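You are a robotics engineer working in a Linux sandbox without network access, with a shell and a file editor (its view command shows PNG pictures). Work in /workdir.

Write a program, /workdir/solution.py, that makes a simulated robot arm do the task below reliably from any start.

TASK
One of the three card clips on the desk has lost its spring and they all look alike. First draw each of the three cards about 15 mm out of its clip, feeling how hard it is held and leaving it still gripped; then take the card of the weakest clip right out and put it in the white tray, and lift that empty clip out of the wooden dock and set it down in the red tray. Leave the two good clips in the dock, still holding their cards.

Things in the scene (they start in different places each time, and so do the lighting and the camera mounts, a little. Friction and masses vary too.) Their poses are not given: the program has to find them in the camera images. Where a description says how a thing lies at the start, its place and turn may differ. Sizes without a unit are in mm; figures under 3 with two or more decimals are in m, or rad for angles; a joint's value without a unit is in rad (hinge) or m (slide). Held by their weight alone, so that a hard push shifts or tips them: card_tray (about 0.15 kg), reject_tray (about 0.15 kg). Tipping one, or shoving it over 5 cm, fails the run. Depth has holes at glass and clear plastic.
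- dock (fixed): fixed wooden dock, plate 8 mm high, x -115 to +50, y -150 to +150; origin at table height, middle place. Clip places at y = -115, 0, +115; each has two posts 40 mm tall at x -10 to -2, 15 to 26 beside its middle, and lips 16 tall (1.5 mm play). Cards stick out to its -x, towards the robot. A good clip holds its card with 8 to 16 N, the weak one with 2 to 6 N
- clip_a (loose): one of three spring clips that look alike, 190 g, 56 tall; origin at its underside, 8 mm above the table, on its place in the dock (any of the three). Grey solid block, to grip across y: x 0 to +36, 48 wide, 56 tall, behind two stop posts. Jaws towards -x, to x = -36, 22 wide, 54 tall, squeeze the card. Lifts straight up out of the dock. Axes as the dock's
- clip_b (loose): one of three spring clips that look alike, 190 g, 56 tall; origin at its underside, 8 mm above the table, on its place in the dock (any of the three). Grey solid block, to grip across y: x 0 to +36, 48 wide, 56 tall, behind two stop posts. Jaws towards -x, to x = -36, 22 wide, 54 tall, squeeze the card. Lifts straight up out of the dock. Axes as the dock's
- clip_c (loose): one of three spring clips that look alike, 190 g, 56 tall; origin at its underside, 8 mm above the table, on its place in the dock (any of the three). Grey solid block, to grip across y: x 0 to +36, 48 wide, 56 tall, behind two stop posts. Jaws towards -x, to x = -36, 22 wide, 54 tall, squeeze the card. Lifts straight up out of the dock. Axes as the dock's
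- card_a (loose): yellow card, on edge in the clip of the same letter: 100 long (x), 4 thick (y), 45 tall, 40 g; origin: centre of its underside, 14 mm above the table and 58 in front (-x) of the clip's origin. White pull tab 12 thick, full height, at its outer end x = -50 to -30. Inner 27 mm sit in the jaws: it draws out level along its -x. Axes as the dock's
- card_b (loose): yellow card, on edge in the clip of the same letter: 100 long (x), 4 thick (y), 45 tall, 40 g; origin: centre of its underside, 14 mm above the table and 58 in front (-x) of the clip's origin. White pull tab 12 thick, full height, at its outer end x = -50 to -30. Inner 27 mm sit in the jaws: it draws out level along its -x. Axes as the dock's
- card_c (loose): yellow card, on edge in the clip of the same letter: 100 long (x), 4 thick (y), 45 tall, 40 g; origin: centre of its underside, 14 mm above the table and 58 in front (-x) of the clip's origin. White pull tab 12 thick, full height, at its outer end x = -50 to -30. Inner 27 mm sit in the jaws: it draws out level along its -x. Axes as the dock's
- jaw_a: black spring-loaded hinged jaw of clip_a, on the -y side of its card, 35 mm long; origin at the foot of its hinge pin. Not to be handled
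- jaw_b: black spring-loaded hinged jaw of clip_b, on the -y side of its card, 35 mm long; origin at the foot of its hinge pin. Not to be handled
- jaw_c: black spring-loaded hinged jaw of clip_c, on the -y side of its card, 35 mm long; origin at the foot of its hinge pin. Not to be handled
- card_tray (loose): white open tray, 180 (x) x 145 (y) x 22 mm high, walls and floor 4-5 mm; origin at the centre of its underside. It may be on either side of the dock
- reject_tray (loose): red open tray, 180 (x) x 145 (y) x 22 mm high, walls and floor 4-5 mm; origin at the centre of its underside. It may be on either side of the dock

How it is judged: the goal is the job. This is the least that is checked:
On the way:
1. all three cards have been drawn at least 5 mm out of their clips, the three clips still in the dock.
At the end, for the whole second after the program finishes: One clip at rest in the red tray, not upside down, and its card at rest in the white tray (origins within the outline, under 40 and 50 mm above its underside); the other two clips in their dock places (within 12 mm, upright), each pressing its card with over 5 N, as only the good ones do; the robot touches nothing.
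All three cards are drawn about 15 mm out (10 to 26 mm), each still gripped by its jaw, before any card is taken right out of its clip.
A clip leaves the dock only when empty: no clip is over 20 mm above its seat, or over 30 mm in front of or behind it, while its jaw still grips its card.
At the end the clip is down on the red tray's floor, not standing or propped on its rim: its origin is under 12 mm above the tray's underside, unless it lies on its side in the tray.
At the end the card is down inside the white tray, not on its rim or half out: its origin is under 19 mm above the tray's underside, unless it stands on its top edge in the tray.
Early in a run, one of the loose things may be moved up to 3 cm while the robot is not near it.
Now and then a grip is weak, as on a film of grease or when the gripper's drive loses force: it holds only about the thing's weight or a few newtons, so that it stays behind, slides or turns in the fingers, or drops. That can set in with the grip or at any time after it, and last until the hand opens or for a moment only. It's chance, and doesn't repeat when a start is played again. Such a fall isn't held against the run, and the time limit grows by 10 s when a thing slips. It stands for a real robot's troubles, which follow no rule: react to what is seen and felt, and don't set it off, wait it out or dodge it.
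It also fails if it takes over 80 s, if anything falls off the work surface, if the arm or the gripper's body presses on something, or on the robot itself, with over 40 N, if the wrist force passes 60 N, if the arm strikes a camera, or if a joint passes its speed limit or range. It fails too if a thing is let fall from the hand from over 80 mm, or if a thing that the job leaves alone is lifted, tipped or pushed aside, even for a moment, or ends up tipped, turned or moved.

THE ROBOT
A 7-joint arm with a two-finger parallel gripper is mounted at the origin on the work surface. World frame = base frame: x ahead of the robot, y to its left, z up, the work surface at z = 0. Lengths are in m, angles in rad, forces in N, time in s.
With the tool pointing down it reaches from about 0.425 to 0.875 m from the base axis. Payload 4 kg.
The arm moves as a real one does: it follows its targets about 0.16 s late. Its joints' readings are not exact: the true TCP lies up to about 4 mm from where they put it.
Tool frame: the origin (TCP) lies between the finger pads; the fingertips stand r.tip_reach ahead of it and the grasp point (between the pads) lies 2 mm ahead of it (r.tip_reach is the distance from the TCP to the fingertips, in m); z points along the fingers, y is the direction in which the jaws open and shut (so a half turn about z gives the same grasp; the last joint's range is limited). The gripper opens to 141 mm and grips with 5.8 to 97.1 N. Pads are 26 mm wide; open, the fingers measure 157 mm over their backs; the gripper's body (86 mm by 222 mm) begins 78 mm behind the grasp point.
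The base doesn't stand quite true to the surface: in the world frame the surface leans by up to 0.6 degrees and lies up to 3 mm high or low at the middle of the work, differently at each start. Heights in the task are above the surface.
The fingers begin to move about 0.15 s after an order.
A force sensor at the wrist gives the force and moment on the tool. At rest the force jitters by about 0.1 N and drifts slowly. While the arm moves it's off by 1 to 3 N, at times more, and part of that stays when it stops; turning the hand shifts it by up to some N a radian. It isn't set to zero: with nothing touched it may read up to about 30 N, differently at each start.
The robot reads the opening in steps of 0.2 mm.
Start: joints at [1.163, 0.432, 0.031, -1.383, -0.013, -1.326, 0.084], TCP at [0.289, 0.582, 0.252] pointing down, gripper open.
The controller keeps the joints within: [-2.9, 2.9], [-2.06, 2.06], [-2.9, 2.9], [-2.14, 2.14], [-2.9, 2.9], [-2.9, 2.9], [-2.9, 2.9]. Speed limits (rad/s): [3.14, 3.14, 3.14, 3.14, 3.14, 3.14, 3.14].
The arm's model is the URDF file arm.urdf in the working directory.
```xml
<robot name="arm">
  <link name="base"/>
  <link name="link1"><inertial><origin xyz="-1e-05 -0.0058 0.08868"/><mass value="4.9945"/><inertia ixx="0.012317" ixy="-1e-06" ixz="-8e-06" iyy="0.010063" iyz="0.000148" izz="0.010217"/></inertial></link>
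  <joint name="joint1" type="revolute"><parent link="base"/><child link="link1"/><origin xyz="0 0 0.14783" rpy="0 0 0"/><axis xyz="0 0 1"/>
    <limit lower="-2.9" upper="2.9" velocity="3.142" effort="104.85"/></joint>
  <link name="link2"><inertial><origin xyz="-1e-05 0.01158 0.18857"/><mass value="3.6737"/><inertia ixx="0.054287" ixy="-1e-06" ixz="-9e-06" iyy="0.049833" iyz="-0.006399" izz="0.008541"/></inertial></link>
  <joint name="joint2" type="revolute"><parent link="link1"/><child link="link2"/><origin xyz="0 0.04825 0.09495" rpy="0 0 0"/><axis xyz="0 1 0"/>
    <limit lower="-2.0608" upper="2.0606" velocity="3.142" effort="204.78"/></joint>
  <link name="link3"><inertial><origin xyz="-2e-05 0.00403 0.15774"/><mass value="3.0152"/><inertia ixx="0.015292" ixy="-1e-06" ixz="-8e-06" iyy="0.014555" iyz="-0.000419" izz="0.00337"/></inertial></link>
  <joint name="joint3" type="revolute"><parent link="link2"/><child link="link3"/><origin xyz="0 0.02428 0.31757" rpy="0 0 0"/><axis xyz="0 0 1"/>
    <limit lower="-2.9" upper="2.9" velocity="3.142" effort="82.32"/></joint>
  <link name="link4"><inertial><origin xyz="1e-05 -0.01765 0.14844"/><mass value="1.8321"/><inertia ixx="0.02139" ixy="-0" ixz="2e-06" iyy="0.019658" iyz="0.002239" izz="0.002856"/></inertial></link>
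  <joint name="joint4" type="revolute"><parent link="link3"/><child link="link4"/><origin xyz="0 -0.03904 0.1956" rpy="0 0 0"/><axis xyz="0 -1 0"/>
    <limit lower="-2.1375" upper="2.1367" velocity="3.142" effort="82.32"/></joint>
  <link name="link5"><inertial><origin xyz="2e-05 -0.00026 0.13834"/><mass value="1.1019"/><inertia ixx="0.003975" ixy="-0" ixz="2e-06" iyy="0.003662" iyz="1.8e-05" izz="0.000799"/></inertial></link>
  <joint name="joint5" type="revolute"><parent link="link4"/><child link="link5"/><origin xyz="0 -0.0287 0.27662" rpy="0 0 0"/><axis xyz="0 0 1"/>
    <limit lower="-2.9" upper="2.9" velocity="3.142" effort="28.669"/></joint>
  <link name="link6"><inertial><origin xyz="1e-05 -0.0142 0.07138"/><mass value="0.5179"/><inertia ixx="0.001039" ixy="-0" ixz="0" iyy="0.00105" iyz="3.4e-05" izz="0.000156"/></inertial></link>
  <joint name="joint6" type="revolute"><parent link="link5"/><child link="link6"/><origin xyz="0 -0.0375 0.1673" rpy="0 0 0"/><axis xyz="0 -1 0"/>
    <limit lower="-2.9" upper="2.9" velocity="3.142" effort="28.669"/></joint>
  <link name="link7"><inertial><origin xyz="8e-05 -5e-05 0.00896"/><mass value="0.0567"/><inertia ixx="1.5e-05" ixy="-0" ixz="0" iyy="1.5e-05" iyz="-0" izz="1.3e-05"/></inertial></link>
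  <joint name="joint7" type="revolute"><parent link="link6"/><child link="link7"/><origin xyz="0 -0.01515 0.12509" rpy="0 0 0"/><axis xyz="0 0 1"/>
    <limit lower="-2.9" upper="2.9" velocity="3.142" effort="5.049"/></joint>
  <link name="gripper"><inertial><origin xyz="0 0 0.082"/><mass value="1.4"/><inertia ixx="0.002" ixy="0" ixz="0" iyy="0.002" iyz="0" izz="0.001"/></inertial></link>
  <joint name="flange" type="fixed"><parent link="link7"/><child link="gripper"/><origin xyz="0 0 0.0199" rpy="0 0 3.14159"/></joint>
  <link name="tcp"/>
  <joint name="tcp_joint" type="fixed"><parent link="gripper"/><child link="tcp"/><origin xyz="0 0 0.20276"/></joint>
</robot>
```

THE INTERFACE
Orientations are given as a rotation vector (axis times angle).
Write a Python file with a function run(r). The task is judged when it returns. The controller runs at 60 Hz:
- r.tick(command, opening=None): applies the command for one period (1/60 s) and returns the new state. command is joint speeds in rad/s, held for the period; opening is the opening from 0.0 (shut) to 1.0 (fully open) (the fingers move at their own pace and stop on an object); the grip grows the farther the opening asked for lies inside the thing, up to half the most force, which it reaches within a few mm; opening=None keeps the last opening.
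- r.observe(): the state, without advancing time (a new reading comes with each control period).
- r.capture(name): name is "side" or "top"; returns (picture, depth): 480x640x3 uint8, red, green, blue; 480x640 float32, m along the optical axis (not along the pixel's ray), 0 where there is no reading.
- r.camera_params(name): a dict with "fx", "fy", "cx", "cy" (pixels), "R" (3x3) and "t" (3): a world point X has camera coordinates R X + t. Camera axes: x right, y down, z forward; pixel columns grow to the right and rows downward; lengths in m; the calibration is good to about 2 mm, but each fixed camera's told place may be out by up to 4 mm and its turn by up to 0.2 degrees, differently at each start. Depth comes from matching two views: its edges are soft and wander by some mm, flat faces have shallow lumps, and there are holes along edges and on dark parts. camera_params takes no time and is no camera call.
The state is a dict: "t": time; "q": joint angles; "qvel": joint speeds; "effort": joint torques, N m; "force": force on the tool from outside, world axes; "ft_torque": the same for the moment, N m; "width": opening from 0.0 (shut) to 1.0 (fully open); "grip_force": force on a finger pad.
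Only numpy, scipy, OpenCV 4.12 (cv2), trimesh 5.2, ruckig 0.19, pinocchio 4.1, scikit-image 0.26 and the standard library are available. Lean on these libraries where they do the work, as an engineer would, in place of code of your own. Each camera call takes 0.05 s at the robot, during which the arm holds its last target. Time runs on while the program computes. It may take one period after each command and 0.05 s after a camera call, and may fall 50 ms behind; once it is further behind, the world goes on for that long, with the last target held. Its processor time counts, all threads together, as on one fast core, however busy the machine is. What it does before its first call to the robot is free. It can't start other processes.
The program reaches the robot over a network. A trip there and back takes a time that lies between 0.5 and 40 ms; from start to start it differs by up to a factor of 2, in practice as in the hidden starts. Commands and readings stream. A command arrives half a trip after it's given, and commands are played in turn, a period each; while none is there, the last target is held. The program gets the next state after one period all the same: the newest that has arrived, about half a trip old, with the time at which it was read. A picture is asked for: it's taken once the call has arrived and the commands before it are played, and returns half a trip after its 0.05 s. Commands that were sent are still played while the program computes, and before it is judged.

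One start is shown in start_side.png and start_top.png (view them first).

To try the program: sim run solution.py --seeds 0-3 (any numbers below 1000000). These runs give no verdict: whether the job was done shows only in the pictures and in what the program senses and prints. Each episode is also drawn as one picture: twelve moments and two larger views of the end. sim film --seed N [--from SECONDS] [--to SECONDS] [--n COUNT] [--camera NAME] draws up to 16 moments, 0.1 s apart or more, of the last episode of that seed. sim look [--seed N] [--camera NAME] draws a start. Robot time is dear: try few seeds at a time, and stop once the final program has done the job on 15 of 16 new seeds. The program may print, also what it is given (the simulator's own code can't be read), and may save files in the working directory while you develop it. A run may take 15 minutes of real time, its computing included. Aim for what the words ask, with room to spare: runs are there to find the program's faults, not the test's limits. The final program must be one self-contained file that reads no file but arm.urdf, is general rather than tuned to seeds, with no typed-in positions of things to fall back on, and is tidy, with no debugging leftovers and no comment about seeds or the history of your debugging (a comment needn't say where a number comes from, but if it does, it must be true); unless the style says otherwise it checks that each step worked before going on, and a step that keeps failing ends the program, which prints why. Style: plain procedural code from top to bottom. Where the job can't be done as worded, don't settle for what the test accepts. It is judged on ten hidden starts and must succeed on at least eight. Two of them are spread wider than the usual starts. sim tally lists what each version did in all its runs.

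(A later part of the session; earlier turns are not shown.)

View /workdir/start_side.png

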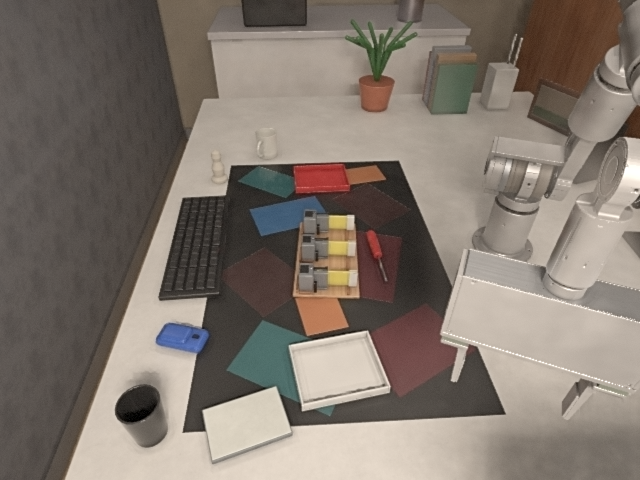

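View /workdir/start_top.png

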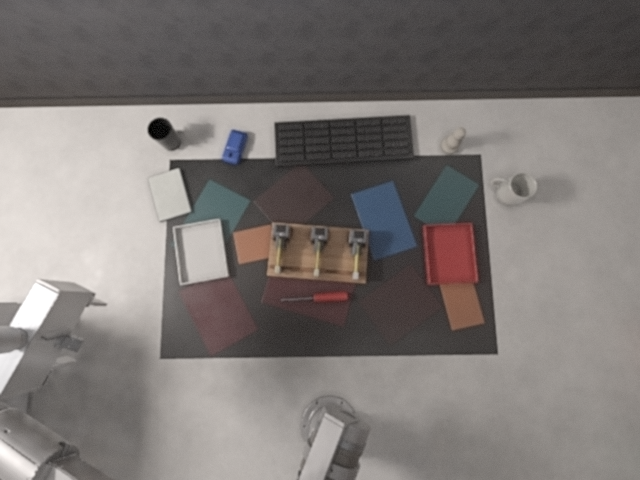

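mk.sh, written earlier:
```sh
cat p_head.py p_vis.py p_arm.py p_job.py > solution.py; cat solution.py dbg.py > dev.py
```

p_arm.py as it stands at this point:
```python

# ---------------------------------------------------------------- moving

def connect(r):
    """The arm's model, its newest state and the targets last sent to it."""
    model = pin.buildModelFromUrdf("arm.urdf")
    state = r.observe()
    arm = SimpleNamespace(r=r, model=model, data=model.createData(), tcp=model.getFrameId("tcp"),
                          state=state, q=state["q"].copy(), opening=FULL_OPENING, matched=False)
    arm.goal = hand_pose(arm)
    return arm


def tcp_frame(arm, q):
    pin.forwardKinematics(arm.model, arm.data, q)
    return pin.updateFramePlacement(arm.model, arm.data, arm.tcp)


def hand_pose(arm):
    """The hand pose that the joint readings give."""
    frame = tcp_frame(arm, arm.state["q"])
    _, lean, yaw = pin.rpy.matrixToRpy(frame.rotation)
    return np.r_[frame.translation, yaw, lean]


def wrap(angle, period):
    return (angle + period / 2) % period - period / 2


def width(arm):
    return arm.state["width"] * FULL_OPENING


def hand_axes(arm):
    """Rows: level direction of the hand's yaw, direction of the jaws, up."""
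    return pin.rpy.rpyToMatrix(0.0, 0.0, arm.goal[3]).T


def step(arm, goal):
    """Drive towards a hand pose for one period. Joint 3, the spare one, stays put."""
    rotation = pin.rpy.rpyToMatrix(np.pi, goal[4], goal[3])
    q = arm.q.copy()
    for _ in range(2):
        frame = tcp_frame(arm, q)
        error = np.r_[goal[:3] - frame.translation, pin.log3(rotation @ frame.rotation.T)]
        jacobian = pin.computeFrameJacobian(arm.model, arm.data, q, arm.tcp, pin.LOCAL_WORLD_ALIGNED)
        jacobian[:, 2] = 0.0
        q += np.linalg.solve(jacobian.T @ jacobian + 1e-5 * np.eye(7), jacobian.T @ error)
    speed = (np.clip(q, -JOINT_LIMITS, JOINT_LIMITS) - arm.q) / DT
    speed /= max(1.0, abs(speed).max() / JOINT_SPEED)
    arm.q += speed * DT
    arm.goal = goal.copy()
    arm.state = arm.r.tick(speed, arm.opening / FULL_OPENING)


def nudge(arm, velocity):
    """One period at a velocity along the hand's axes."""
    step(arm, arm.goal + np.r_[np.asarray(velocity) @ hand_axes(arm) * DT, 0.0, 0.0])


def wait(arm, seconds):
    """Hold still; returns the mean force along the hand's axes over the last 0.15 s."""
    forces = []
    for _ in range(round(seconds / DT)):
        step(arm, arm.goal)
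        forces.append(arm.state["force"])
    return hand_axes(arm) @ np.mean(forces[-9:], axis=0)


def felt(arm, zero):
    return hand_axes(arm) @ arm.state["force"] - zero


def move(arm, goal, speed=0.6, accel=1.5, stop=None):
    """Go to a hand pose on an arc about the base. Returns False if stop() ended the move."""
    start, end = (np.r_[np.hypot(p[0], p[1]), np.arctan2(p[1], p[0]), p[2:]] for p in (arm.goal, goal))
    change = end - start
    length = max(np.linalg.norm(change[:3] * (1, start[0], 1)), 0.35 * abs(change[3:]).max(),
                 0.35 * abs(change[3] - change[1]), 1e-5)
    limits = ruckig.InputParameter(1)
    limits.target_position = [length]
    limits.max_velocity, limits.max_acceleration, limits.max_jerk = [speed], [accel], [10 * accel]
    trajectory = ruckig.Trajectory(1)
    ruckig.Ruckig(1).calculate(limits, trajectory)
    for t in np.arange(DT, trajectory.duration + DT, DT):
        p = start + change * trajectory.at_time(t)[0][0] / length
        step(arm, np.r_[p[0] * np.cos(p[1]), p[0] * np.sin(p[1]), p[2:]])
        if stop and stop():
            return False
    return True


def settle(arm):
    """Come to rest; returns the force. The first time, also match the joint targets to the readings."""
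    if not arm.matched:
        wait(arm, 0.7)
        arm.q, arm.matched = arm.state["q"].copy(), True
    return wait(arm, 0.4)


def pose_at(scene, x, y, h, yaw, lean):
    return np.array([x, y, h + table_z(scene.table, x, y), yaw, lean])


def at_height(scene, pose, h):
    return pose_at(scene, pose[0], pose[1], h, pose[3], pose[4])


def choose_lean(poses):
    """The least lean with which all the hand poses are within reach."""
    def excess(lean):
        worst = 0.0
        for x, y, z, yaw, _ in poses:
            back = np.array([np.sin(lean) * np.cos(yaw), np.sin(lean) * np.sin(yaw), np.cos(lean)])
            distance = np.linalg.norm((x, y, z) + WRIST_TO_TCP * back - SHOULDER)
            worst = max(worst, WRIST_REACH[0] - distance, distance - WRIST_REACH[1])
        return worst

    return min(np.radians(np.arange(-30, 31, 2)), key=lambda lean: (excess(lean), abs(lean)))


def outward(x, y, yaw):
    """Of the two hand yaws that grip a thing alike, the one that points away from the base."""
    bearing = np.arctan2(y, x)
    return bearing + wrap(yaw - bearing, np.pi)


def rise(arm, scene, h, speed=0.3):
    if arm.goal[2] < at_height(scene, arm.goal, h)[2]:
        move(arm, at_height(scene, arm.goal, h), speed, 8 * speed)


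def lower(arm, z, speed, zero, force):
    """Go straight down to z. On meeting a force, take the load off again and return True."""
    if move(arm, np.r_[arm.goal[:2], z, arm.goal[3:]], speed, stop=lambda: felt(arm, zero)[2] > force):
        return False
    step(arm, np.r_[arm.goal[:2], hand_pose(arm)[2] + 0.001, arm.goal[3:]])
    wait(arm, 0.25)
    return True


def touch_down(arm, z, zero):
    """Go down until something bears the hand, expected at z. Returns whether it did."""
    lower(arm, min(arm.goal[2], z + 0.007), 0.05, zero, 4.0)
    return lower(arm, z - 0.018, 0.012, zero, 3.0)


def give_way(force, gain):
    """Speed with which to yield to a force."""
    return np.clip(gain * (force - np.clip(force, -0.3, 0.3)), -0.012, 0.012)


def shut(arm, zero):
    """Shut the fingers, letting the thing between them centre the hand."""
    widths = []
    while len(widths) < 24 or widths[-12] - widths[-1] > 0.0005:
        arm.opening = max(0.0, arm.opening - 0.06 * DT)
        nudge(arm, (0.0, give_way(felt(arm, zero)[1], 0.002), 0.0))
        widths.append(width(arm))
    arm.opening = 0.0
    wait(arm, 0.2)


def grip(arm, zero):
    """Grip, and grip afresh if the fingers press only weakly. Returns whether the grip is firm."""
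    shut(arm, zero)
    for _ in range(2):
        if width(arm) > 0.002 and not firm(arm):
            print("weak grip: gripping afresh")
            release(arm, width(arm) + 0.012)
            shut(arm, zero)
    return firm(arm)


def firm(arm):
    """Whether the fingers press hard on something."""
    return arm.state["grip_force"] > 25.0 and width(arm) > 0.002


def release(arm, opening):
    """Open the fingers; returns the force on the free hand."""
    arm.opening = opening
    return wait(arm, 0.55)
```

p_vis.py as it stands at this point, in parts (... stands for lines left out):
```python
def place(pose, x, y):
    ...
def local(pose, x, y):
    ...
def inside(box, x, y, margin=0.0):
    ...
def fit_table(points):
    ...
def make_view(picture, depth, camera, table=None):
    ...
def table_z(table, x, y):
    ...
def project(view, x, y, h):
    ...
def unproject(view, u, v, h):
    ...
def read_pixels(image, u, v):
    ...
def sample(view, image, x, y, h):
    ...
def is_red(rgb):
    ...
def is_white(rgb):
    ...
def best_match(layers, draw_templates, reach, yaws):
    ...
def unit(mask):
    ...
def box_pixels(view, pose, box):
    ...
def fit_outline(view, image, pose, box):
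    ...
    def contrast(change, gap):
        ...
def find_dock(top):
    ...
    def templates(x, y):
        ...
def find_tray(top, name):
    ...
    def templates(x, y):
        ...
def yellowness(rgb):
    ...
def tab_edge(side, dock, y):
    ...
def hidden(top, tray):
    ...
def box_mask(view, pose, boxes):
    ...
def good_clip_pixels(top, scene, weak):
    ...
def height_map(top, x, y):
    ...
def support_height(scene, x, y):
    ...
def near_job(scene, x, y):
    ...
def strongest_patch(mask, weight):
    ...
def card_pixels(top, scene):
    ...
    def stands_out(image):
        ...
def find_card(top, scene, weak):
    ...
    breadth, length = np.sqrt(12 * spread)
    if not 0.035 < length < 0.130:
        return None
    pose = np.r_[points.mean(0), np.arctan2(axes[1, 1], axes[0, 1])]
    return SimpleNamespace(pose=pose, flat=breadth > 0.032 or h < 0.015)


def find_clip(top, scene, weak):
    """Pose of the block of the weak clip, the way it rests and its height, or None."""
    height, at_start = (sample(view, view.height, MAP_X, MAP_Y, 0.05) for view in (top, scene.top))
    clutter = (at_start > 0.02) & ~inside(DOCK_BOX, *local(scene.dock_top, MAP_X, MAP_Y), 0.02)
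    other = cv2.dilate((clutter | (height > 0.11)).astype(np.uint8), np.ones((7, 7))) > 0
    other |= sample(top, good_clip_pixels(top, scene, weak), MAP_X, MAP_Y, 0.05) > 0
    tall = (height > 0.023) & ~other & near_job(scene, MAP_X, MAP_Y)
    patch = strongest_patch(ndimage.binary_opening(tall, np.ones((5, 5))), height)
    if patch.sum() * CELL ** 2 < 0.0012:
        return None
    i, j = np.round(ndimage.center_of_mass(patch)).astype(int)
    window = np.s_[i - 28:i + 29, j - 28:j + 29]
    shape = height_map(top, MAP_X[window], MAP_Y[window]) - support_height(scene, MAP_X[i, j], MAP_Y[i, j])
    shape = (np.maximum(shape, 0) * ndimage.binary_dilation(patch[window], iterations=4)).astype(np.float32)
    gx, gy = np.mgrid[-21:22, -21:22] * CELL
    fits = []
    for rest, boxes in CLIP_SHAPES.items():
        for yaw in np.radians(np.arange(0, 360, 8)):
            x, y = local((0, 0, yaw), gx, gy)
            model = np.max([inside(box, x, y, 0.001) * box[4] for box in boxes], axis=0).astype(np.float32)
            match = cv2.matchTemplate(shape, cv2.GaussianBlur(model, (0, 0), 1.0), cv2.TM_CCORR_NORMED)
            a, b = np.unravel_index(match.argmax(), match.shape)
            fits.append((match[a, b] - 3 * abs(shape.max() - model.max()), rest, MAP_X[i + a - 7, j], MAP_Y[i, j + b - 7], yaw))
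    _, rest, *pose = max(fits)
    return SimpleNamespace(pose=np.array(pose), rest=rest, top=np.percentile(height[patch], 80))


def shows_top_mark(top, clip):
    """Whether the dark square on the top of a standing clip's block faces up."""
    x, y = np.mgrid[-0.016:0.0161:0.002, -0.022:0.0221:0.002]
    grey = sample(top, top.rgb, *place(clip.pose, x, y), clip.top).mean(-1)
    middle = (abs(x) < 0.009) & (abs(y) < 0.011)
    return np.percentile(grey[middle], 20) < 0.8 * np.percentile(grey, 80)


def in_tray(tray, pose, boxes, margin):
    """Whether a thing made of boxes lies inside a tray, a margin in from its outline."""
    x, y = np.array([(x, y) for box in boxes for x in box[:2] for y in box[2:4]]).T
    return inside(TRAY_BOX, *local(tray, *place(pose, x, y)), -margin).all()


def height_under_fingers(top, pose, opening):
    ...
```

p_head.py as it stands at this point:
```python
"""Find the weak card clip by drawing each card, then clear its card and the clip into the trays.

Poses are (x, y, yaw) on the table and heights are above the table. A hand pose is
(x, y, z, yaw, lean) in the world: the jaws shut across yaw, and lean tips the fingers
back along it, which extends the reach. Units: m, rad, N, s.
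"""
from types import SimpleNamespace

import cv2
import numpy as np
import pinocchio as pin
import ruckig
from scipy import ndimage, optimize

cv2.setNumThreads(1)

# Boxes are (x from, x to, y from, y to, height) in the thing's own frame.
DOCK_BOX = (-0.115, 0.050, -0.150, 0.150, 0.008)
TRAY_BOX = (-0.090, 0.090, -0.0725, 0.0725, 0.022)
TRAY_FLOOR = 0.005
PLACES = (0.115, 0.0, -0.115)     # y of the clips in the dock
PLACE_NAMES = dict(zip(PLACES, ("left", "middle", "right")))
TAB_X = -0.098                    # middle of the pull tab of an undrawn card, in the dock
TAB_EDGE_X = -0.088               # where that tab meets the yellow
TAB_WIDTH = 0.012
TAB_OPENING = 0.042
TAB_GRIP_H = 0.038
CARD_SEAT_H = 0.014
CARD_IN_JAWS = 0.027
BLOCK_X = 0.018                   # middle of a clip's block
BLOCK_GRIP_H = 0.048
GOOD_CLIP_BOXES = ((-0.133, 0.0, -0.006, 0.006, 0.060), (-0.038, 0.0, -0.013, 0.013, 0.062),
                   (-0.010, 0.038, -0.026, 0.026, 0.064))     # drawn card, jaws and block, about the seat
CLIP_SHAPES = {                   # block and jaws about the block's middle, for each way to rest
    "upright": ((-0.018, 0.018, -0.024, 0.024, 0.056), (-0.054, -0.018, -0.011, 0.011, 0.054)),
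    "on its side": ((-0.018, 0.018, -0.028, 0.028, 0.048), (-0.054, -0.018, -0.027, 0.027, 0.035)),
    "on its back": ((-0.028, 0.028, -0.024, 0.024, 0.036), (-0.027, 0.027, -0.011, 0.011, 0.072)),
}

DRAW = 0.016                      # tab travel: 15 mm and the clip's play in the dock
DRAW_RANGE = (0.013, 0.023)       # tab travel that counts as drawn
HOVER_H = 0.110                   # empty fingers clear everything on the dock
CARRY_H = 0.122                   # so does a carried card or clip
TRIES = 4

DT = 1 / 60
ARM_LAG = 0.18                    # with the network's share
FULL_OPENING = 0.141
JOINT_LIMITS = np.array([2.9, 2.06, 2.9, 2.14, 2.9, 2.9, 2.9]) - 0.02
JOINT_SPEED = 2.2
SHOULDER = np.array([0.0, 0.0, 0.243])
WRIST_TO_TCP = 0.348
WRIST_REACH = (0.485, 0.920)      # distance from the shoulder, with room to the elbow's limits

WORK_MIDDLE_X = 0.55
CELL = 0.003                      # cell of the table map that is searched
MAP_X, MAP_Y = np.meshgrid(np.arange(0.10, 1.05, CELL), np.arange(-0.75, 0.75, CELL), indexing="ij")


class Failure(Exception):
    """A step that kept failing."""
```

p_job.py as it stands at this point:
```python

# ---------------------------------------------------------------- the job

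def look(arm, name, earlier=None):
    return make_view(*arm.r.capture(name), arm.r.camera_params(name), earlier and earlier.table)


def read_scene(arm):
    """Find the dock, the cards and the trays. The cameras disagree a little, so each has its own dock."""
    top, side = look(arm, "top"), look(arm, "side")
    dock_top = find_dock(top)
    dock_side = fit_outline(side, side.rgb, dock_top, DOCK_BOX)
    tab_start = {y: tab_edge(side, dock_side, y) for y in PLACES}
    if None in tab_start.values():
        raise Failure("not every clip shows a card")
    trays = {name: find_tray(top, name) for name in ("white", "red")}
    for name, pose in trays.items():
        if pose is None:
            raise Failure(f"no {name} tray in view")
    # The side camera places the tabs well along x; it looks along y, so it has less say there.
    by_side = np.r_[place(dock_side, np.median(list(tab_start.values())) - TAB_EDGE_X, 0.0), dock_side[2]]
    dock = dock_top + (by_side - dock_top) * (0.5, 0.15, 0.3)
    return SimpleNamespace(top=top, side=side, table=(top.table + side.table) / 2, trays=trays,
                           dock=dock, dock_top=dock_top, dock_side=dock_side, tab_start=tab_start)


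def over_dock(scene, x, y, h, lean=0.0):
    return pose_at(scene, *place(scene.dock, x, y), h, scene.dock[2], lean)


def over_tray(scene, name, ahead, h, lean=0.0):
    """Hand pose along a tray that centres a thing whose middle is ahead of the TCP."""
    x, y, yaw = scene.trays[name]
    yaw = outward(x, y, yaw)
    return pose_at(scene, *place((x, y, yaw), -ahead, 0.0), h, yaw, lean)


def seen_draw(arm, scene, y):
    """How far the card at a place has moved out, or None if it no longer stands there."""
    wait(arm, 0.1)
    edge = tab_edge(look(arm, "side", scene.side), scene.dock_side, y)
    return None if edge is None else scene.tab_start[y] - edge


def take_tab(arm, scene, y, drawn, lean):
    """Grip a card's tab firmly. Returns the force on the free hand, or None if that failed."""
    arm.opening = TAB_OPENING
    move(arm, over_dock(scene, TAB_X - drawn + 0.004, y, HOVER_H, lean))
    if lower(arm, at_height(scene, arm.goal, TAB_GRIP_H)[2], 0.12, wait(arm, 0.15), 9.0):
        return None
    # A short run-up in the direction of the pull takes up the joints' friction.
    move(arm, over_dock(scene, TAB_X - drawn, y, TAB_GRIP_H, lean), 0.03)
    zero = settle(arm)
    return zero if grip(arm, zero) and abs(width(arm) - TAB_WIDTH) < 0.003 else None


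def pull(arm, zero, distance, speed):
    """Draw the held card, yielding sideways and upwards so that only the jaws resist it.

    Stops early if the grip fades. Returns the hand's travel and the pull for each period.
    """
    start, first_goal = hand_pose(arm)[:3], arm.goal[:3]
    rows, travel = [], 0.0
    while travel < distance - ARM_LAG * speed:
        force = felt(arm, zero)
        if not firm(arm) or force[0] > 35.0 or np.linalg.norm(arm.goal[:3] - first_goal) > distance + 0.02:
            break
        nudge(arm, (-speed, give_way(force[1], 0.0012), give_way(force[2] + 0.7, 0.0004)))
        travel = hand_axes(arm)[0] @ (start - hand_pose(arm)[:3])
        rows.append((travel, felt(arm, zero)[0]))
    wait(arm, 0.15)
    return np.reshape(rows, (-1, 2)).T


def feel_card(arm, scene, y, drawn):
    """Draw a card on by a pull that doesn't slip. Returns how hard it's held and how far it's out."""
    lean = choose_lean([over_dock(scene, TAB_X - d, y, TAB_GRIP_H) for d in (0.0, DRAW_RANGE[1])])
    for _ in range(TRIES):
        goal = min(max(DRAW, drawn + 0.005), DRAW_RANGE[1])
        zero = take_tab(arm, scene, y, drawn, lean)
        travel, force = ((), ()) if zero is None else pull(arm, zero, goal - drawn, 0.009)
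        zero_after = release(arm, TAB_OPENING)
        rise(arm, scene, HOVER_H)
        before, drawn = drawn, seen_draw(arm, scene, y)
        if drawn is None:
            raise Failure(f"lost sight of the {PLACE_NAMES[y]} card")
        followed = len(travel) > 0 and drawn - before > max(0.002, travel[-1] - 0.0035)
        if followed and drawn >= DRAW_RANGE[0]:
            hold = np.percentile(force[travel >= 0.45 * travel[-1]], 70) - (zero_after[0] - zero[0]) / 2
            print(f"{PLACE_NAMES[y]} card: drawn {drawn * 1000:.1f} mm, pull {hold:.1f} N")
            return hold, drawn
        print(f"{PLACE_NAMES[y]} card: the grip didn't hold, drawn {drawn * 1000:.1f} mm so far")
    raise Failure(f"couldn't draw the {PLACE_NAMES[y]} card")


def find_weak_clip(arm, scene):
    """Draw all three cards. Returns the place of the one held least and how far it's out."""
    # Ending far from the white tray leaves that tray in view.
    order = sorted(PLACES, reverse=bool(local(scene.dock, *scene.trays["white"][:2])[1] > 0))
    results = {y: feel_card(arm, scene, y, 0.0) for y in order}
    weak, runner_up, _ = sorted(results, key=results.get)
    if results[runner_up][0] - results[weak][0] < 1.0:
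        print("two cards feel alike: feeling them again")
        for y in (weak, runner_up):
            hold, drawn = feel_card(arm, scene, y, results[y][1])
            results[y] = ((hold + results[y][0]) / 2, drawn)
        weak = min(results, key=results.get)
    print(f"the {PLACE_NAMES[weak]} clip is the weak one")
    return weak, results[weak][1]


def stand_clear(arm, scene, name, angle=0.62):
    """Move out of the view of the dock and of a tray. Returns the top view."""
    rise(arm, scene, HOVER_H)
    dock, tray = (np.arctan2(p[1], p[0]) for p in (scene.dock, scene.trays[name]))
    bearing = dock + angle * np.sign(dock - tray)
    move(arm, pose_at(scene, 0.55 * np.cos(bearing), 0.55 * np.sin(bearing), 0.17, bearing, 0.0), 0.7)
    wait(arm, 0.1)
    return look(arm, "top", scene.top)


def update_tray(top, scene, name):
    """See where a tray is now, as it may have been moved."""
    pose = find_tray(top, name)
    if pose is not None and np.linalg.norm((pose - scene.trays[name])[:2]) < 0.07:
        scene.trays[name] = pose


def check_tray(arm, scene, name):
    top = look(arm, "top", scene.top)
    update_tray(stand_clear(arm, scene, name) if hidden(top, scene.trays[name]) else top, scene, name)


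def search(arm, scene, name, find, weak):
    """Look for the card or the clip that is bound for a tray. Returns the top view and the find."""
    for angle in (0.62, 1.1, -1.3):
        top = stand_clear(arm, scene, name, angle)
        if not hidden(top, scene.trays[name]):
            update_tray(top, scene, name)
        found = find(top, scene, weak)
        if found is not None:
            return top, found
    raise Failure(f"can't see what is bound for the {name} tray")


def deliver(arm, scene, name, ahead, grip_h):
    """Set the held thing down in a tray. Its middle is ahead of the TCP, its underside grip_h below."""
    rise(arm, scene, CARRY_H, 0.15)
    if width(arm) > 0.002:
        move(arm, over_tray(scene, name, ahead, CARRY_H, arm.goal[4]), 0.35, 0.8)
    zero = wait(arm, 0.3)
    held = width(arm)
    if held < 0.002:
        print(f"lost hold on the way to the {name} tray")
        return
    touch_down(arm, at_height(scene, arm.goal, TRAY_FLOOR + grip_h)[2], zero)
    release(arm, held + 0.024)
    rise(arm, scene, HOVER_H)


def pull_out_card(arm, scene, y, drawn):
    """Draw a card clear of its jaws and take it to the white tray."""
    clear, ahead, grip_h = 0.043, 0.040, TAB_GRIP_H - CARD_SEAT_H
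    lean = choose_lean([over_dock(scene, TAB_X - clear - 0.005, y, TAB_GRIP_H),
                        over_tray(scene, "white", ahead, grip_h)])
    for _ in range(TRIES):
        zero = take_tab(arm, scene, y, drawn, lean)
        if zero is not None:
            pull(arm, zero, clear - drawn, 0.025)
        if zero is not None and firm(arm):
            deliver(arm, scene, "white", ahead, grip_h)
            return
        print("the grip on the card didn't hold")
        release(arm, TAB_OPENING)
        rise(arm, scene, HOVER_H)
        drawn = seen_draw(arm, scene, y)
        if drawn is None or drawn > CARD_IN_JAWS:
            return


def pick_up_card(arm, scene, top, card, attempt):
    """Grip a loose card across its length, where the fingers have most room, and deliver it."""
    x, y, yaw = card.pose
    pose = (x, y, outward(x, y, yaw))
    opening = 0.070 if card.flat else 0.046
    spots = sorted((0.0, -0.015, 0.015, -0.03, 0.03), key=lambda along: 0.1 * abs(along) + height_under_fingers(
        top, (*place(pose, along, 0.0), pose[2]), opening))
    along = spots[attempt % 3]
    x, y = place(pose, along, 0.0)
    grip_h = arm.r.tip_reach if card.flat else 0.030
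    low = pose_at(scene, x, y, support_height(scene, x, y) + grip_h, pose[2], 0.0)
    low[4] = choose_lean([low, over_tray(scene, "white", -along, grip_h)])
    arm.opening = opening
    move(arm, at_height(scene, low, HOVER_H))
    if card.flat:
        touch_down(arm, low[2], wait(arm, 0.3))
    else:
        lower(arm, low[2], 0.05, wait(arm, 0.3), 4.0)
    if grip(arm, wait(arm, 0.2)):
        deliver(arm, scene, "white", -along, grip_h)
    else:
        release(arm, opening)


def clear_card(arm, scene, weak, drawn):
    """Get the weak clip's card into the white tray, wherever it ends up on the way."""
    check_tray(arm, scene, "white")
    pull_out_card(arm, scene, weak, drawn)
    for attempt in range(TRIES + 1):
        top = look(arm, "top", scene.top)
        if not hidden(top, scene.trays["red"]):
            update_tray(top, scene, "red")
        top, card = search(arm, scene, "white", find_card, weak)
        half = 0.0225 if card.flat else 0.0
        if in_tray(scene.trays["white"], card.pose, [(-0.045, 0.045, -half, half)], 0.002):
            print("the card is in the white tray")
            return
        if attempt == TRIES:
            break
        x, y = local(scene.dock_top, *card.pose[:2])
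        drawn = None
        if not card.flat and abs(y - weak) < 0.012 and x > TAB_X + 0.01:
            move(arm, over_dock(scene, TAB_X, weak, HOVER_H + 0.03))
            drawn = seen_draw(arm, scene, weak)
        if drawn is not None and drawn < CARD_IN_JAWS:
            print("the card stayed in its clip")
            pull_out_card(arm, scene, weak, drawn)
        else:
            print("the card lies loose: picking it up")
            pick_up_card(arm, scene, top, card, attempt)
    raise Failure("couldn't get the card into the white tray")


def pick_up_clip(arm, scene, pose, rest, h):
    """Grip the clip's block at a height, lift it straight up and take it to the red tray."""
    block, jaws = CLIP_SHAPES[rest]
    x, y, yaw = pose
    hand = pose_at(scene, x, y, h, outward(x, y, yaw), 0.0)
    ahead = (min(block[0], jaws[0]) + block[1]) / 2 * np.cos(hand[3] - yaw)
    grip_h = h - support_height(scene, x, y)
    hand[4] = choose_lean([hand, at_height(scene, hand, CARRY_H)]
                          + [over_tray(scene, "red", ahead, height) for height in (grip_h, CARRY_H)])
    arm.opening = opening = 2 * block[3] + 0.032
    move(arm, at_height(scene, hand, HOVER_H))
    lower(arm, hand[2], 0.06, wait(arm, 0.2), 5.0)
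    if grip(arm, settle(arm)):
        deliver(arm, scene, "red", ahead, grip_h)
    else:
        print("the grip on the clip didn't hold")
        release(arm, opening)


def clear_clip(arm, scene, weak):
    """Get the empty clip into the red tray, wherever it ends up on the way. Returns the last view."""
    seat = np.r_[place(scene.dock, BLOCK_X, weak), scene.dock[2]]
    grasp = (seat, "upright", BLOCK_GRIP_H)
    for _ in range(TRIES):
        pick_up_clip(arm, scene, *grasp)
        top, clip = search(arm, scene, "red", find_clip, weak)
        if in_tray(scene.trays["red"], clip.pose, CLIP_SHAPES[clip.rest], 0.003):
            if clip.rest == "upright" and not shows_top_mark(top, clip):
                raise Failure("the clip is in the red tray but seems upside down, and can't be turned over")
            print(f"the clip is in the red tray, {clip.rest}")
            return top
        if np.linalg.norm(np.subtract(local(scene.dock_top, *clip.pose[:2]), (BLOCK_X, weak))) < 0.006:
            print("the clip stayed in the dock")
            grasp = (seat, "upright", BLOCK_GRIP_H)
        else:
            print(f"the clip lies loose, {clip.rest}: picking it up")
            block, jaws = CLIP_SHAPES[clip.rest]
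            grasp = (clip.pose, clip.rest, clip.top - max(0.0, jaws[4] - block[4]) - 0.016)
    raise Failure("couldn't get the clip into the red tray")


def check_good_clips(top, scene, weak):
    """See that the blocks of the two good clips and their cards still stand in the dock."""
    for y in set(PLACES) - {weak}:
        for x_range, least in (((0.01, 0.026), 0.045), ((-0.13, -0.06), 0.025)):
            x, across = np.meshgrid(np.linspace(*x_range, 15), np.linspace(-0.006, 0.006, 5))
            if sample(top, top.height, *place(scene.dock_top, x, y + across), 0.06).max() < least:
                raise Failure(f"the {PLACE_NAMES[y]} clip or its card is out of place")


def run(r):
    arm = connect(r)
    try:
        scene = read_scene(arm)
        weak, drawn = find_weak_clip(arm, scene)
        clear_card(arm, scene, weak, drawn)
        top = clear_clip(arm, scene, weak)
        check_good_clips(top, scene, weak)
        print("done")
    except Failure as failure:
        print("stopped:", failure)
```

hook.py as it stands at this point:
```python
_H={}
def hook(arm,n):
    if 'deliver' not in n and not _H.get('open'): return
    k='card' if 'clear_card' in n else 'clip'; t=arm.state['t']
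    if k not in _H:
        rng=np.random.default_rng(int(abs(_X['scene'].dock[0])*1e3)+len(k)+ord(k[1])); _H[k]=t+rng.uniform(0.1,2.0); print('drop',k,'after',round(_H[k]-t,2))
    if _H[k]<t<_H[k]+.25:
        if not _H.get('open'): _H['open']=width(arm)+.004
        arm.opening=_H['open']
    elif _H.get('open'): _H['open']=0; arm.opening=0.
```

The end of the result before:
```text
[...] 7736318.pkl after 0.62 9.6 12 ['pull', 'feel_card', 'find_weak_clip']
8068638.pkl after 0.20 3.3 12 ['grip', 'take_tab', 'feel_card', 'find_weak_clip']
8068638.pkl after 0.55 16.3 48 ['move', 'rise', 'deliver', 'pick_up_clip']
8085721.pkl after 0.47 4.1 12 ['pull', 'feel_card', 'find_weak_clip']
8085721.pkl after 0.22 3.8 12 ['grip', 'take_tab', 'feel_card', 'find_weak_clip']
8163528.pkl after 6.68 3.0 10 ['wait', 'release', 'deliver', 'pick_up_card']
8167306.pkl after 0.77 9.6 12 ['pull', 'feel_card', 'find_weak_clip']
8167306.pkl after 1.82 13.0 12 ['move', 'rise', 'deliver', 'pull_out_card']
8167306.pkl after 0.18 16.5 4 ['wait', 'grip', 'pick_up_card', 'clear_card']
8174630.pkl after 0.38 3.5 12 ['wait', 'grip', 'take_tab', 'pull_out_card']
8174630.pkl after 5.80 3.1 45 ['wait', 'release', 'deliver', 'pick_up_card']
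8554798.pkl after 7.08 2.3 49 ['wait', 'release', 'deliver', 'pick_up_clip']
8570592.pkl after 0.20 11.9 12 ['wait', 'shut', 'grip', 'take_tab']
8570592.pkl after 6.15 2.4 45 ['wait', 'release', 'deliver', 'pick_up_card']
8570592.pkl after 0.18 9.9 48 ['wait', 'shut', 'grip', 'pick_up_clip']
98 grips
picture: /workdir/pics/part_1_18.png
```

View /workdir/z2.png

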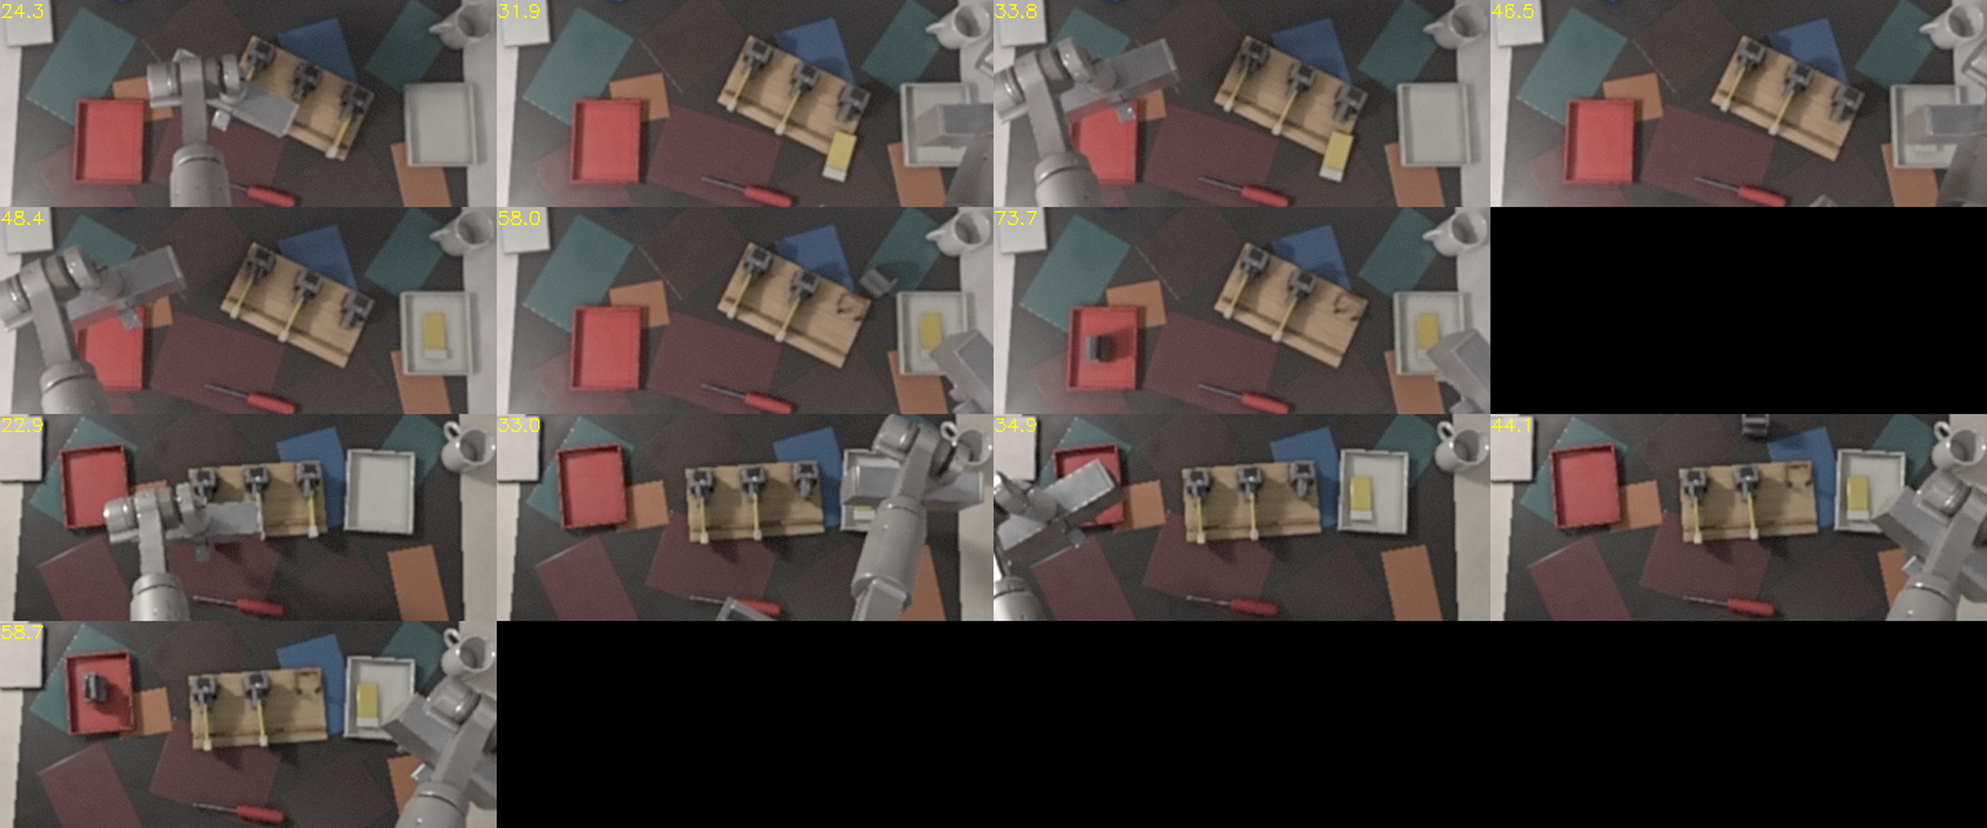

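```bash
cd /workdir; python - <<'E'
import pickle,numpy as np
for f in ('data/r_1799218570592.pkl','data/r_1799218554798.pkl'):
    L=pickle.load(open(f,'rb'))[1]; F=np.array([l['force'] for l in L]); F-=np.median(F,0); last=-9
    for l,x in zip(L,F):
        if np.linalg.norm(x)>16 and l['t']>last+.5: last=l['t']; print(round(l['t'],1),x.round(),l['pos'].round(3),l['stack'])
s=open('p_arm.py').read()
a=s.index('def choose_lean'); b=s.index('def outward')
s=s[:a]+'''def out_of_reach(poses, lean):
    """By how much the worst of the hand poses is out of reach once a lean is added to each."""
    x, y, z, yaw, tilt = np.transpose(poses)
    tilt = tilt + lean
    back = np.c_[np.sin(tilt) * np.cos(yaw), np.sin(tilt) * np.sin(yaw), np.cos(tilt)]
    distance = np.linalg.norm(np.c_[x, y, z] + WRIST_TO_TCP * back - SHOULDER, axis=1)
    return max(0.0, WRIST_REACH[0] - distance.min(), distance.max() - WRIST_REACH[1])


def choose_lean(poses):
    """The least lean to add so that all the hand poses are within reach."""
    return min(np.radians(np.arange(-24, 25, 2)), key=lambda lean: (out_of_reach(poses, lean), abs(lean)))


'''+s[b:]
open('p_arm.py','w').write(s)

s=open('p_vis.py').read()
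a=s.index('def shows_top_mark'); b=s.index('def in_tray'); s=s[:a]+s[b:]
s=s.replace('def find_clip','''def shows_top_mark(top, pose, h):
    """Whether the dark square on the top of a standing clip's block faces up."""
    x, y = np.mgrid[-0.016:0.0161:0.002, -0.022:0.0221:0.002]
    grey = sample(top, top.rgb, *place(pose, x, y), h).mean(-1)
    return np.percentile(grey[(abs(x) < 0.009) & (abs(y) < 0.011)], 20) < 0.8 * np.percentile(grey, 80)


def find_clip''')
s=s.replace('''    return SimpleNamespace(pose=np.array(pose), rest=rest, top=np.percentile(height[patch], 80))''','''    h = np.percentile(height[patch], 80)
    if rest in ("upright", "upside down"):
        rest = "upright" if shows_top_mark(top, pose, h) else "upside down"
    return SimpleNamespace(pose=np.array(pose), rest=rest, top=h)''')
open('p_vis.py','w').write(s)

s=open('p_head.py').read()
a=s.index('CLIP_SHAPES'); b=s.index('DRAW =')
s=s[:a]+'''STANDING_CLIP = ((-0.018, 0.018, -0.024, 0.024, 0.056), (-0.054, -0.018, -0.011, 0.011, 0.054))
CLIP_SHAPES = {                   # block and jaws about the block's middle, for each way to rest
    "upright": STANDING_CLIP,
    "upside down": STANDING_CLIP,
    "on its side": ((-0.018, 0.018, -0.028, 0.028, 0.048), (-0.054, -0.018, -0.027, 0.027, 0.035)),
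    "on its back": ((-0.024, 0.024, -0.028, 0.028, 0.036), (-0.011, 0.011, -0.027, 0.027, 0.072)),
}
TIP_OVER = np.radians(62)         # set down at this tilt, the clip settles on its next face

'''+s[b:]
open('p_head.py','w').write(s)

s=open('p_job.py').read()
s=s.replace('''def deliver(arm, scene, name, ahead, grip_h):
    """Set the held thing down in a tray. Its middle is ahead of the TCP, its underside grip_h below."""''','''def deliver(arm, scene, name, ahead, grip_h, turn=0.0):
    """Set the held thing down in a tray, tilted by turn.

    Its middle is then ahead of the TCP and its lowest point grip_h below it.
    """''').replace("CARRY_H, arm.goal[4]), 0.35","CARRY_H, arm.goal[4] + turn), 0.35")
a=s.index('def pick_up_clip'); b=s.index('def check_good')
s=s[:a]+'''def pick_up_clip(arm, scene, pose, rest, h):
    """Grip the clip's block at a height, lift it straight up and take it to the red tray.

    One that has fallen upside down is tipped on to its back, and one on its back on to its side.
    """
    block, jaws = CLIP_SHAPES[rest]
    x, y, yaw = pose
    hand = pose_at(scene, x, y, h, outward(x, y, yaw), 0.0)
    facing = np.sign(np.cos(hand[3] - yaw))
    ahead = facing * (min(block[0], jaws[0]) + block[1]) / 2
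    turns = {"upside down": [facing * TIP_OVER], "on its back": [TIP_OVER, -TIP_OVER]}.get(rest, [0.0])
    grip_h = (h - support_height(scene, x, y)) * np.cos(turns[0]) + block[1] * abs(np.sin(turns[0]))
    plans = []
    for turn in turns:
        poses = [pose_at(scene, x, y, height, hand[3], -turn / 2) for height in (h, CARRY_H)]
        poses += [over_tray(scene, "red", ahead, height, turn / 2) for height in (grip_h, CARRY_H)]
        lean = choose_lean(poses)
        plans.append((out_of_reach(poses, lean), abs(lean), lean - turn / 2, turn))
    hand[4], turn = min(plans)[2:]
    arm.opening = opening = 2 * block[3] + 0.032
    move(arm, at_height(scene, hand, HOVER_H))
    lower(arm, hand[2], 0.05, wait(arm, 0.2), 4.0)
    if grip(arm, settle(arm)):
        deliver(arm, scene, "red", ahead, grip_h, turn)
    else:
        print("the grip on the clip didn't hold")
        release(arm, opening)


def clear_clip(arm, scene, weak):
    """Get the empty clip into the red tray, wherever it ends up on the way. Returns the last view."""
    in_seat = (np.r_[place(scene.dock, BLOCK_X, weak), scene.dock[2]], "upright", BLOCK_GRIP_H)
    grasp = in_seat
    for _ in range(TRIES):
        pick_up_clip(arm, scene, *grasp)
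        top, clip = search(arm, scene, "red", find_clip, weak)
        block, jaws = CLIP_SHAPES[clip.rest]
        if clip.rest in ("upright", "on its side") and in_tray(scene.trays["red"], clip.pose, (block, jaws), 0.003):
            print(f"the clip is in the red tray, {clip.rest}")
            return top
        off_seat = np.linalg.norm(np.subtract(local(scene.dock_top, *clip.pose[:2]), (BLOCK_X, weak)))
        if clip.rest == "upright" and off_seat < 0.006:
            print("the clip stayed in the dock")
            grasp = in_seat
        else:
            print(f"the clip lies loose, {clip.rest}: picking it up")
            underside = max(support_height(scene, *clip.pose[:2]), clip.top - max(block[4], jaws[4]))
            grasp = (clip.pose, clip.rest, underside + max(block[4] - 0.016, 0.028))
    raise Failure("couldn't get the clip into the red tray")


'''+s[b:]
open('p_job.py','w').write(s)
E
sh mk.sh; sed -i "s/if 'deliver' not in n and/if ('deliver' not in n or 'clear_card' in n) and/" hook.py; sh mk.sh; sim run drop.py --seeds 15-18
```

```text
61.5 [-1.  1. 20.] [ 0.589 -0.3    0.028] ['wait', 'lower', 'pick_up_clip', 'clear_clip']
62.4 [-1.  3. 16.] [ 0.589 -0.3    0.028] ['shut', 'grip', 'pick_up_clip', 'clear_clip']
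70.4 [-5. -0. 31.] [0.43  0.295 0.038] ['wait', 'lower', 'touch_down', 'deliver', 'pick_up_clip', 'clear_clip']
31.5 [-1. -1. 18.] [ 0.537 -0.31   0.064] ['wait', 'lower', 'touch_down', 'deliver', 'pull_out_card', 'clear_card']
47.8 [-3. -0. 17.] [ 0.724 -0.051  0.017] ['wait', 'settle', 'pick_up_clip', 'clear_clip']
seed 15: ran (68.25 s, 1.38 s of it while the program computed)
  peaks (forces smoothed over 0.04 s; joint_speed as a share of its limit): {'wrist_N': 12.6, 'joint_speed': 0.46}
  printed:
    right card: drawn 15.5 mm, pull 1.3 N
    middle card: the grip didn't hold, drawn 1.0 mm so far
    weak grip: gripping afresh
    middle card: drawn 16.0 mm, pull 7.2 N
    left card: drawn 16.5 mm, pull 7.1 N
    the right clip is the weak one
    the card is in the white tray
    drop clip after 0.52
    lost hold on the way to the red tray
    the clip lies loose, on its side: picking it up
    the clip is in the red tray, on its side
    done
    data/r_1799218888201.pkl
seed 16: ran (74.93 s, 1.64 s of it while the program computed)
  peaks (forces smoothed over 0.04 s; joint_speed as a share of its limit): {'wrist_N': 12.08, 'joint_speed': 0.7}
  printed:
    right card: drawn 16.0 mm, pull 6.7 N
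    middle card: drawn 16.0 mm, pull 6.9 N
    left card: drawn 16.5 mm, pull 1.0 N
    the left clip is the weak one
    the card is in the white tray
    drop clip after 0.6
    lost hold on the way to the red tray
    the clip lies loose, upside down: picking it up
    the clip lies loose, on its back: picking it up
    the clip is in the red tray, on its side
    done
    data/r_1799218879721.pkl
seed 17: ran (67.1 s, 1.42 s of it while the program computed)
  peaks (forces smoothed over 0.04 s; joint_speed as a share of its limit): {'wrist_N': 8.45, 'joint_speed': 0.7}
  printed:
    right card: drawn 15.5 mm, pull 1.0 N
    weak grip: gripping afresh
    middle card: drawn 13.5 mm, pull 6.6 N
    weak grip: gripping afresh
    left card: drawn 14.0 mm, pull 6.1 N
    the right clip is the weak one
    weak grip: gripping afresh
    the card is in the white tray
    drop clip after 0.77
    lost hold on the way to the red tray
    the clip lies loose, on its back: picking it up
    the clip is in the red tray, on its side
    done
    data/r_1799218876601.pkl
seed 18: ran (60.3 s, 1.37 s of it while the program computed)
  peaks (forces smoothed over 0.04 s; joint_speed as a share of its limit): {'wrist_N': 9.05, 'joint_speed': 0.69}
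  printed:
    right card: drawn 15.5 mm, pull 0.8 N
    middle card: drawn 17.0 mm, pull 6.5 N
    left card: drawn 16.0 mm, pull 6.0 N
    the right clip is the weak one
    the card is in the white tray
    drop clip after 1.11
    lost hold on the way to the red tray
    the clip lies loose, on its back: picking it up
    the clip is in the red tray, on its side
    done
    data/r_1799218865017.pkl
seed 15 drawn, picture: /workdir/pics/film_74_15.png
seed 16 drawn, picture: /workdir/pics/film_74_16.png
seed 17 drawn, picture: /workdir/pics/film_74_17.png
seed 18 drawn, picture: /workdir/pics/film_74_18.png
4 run
```

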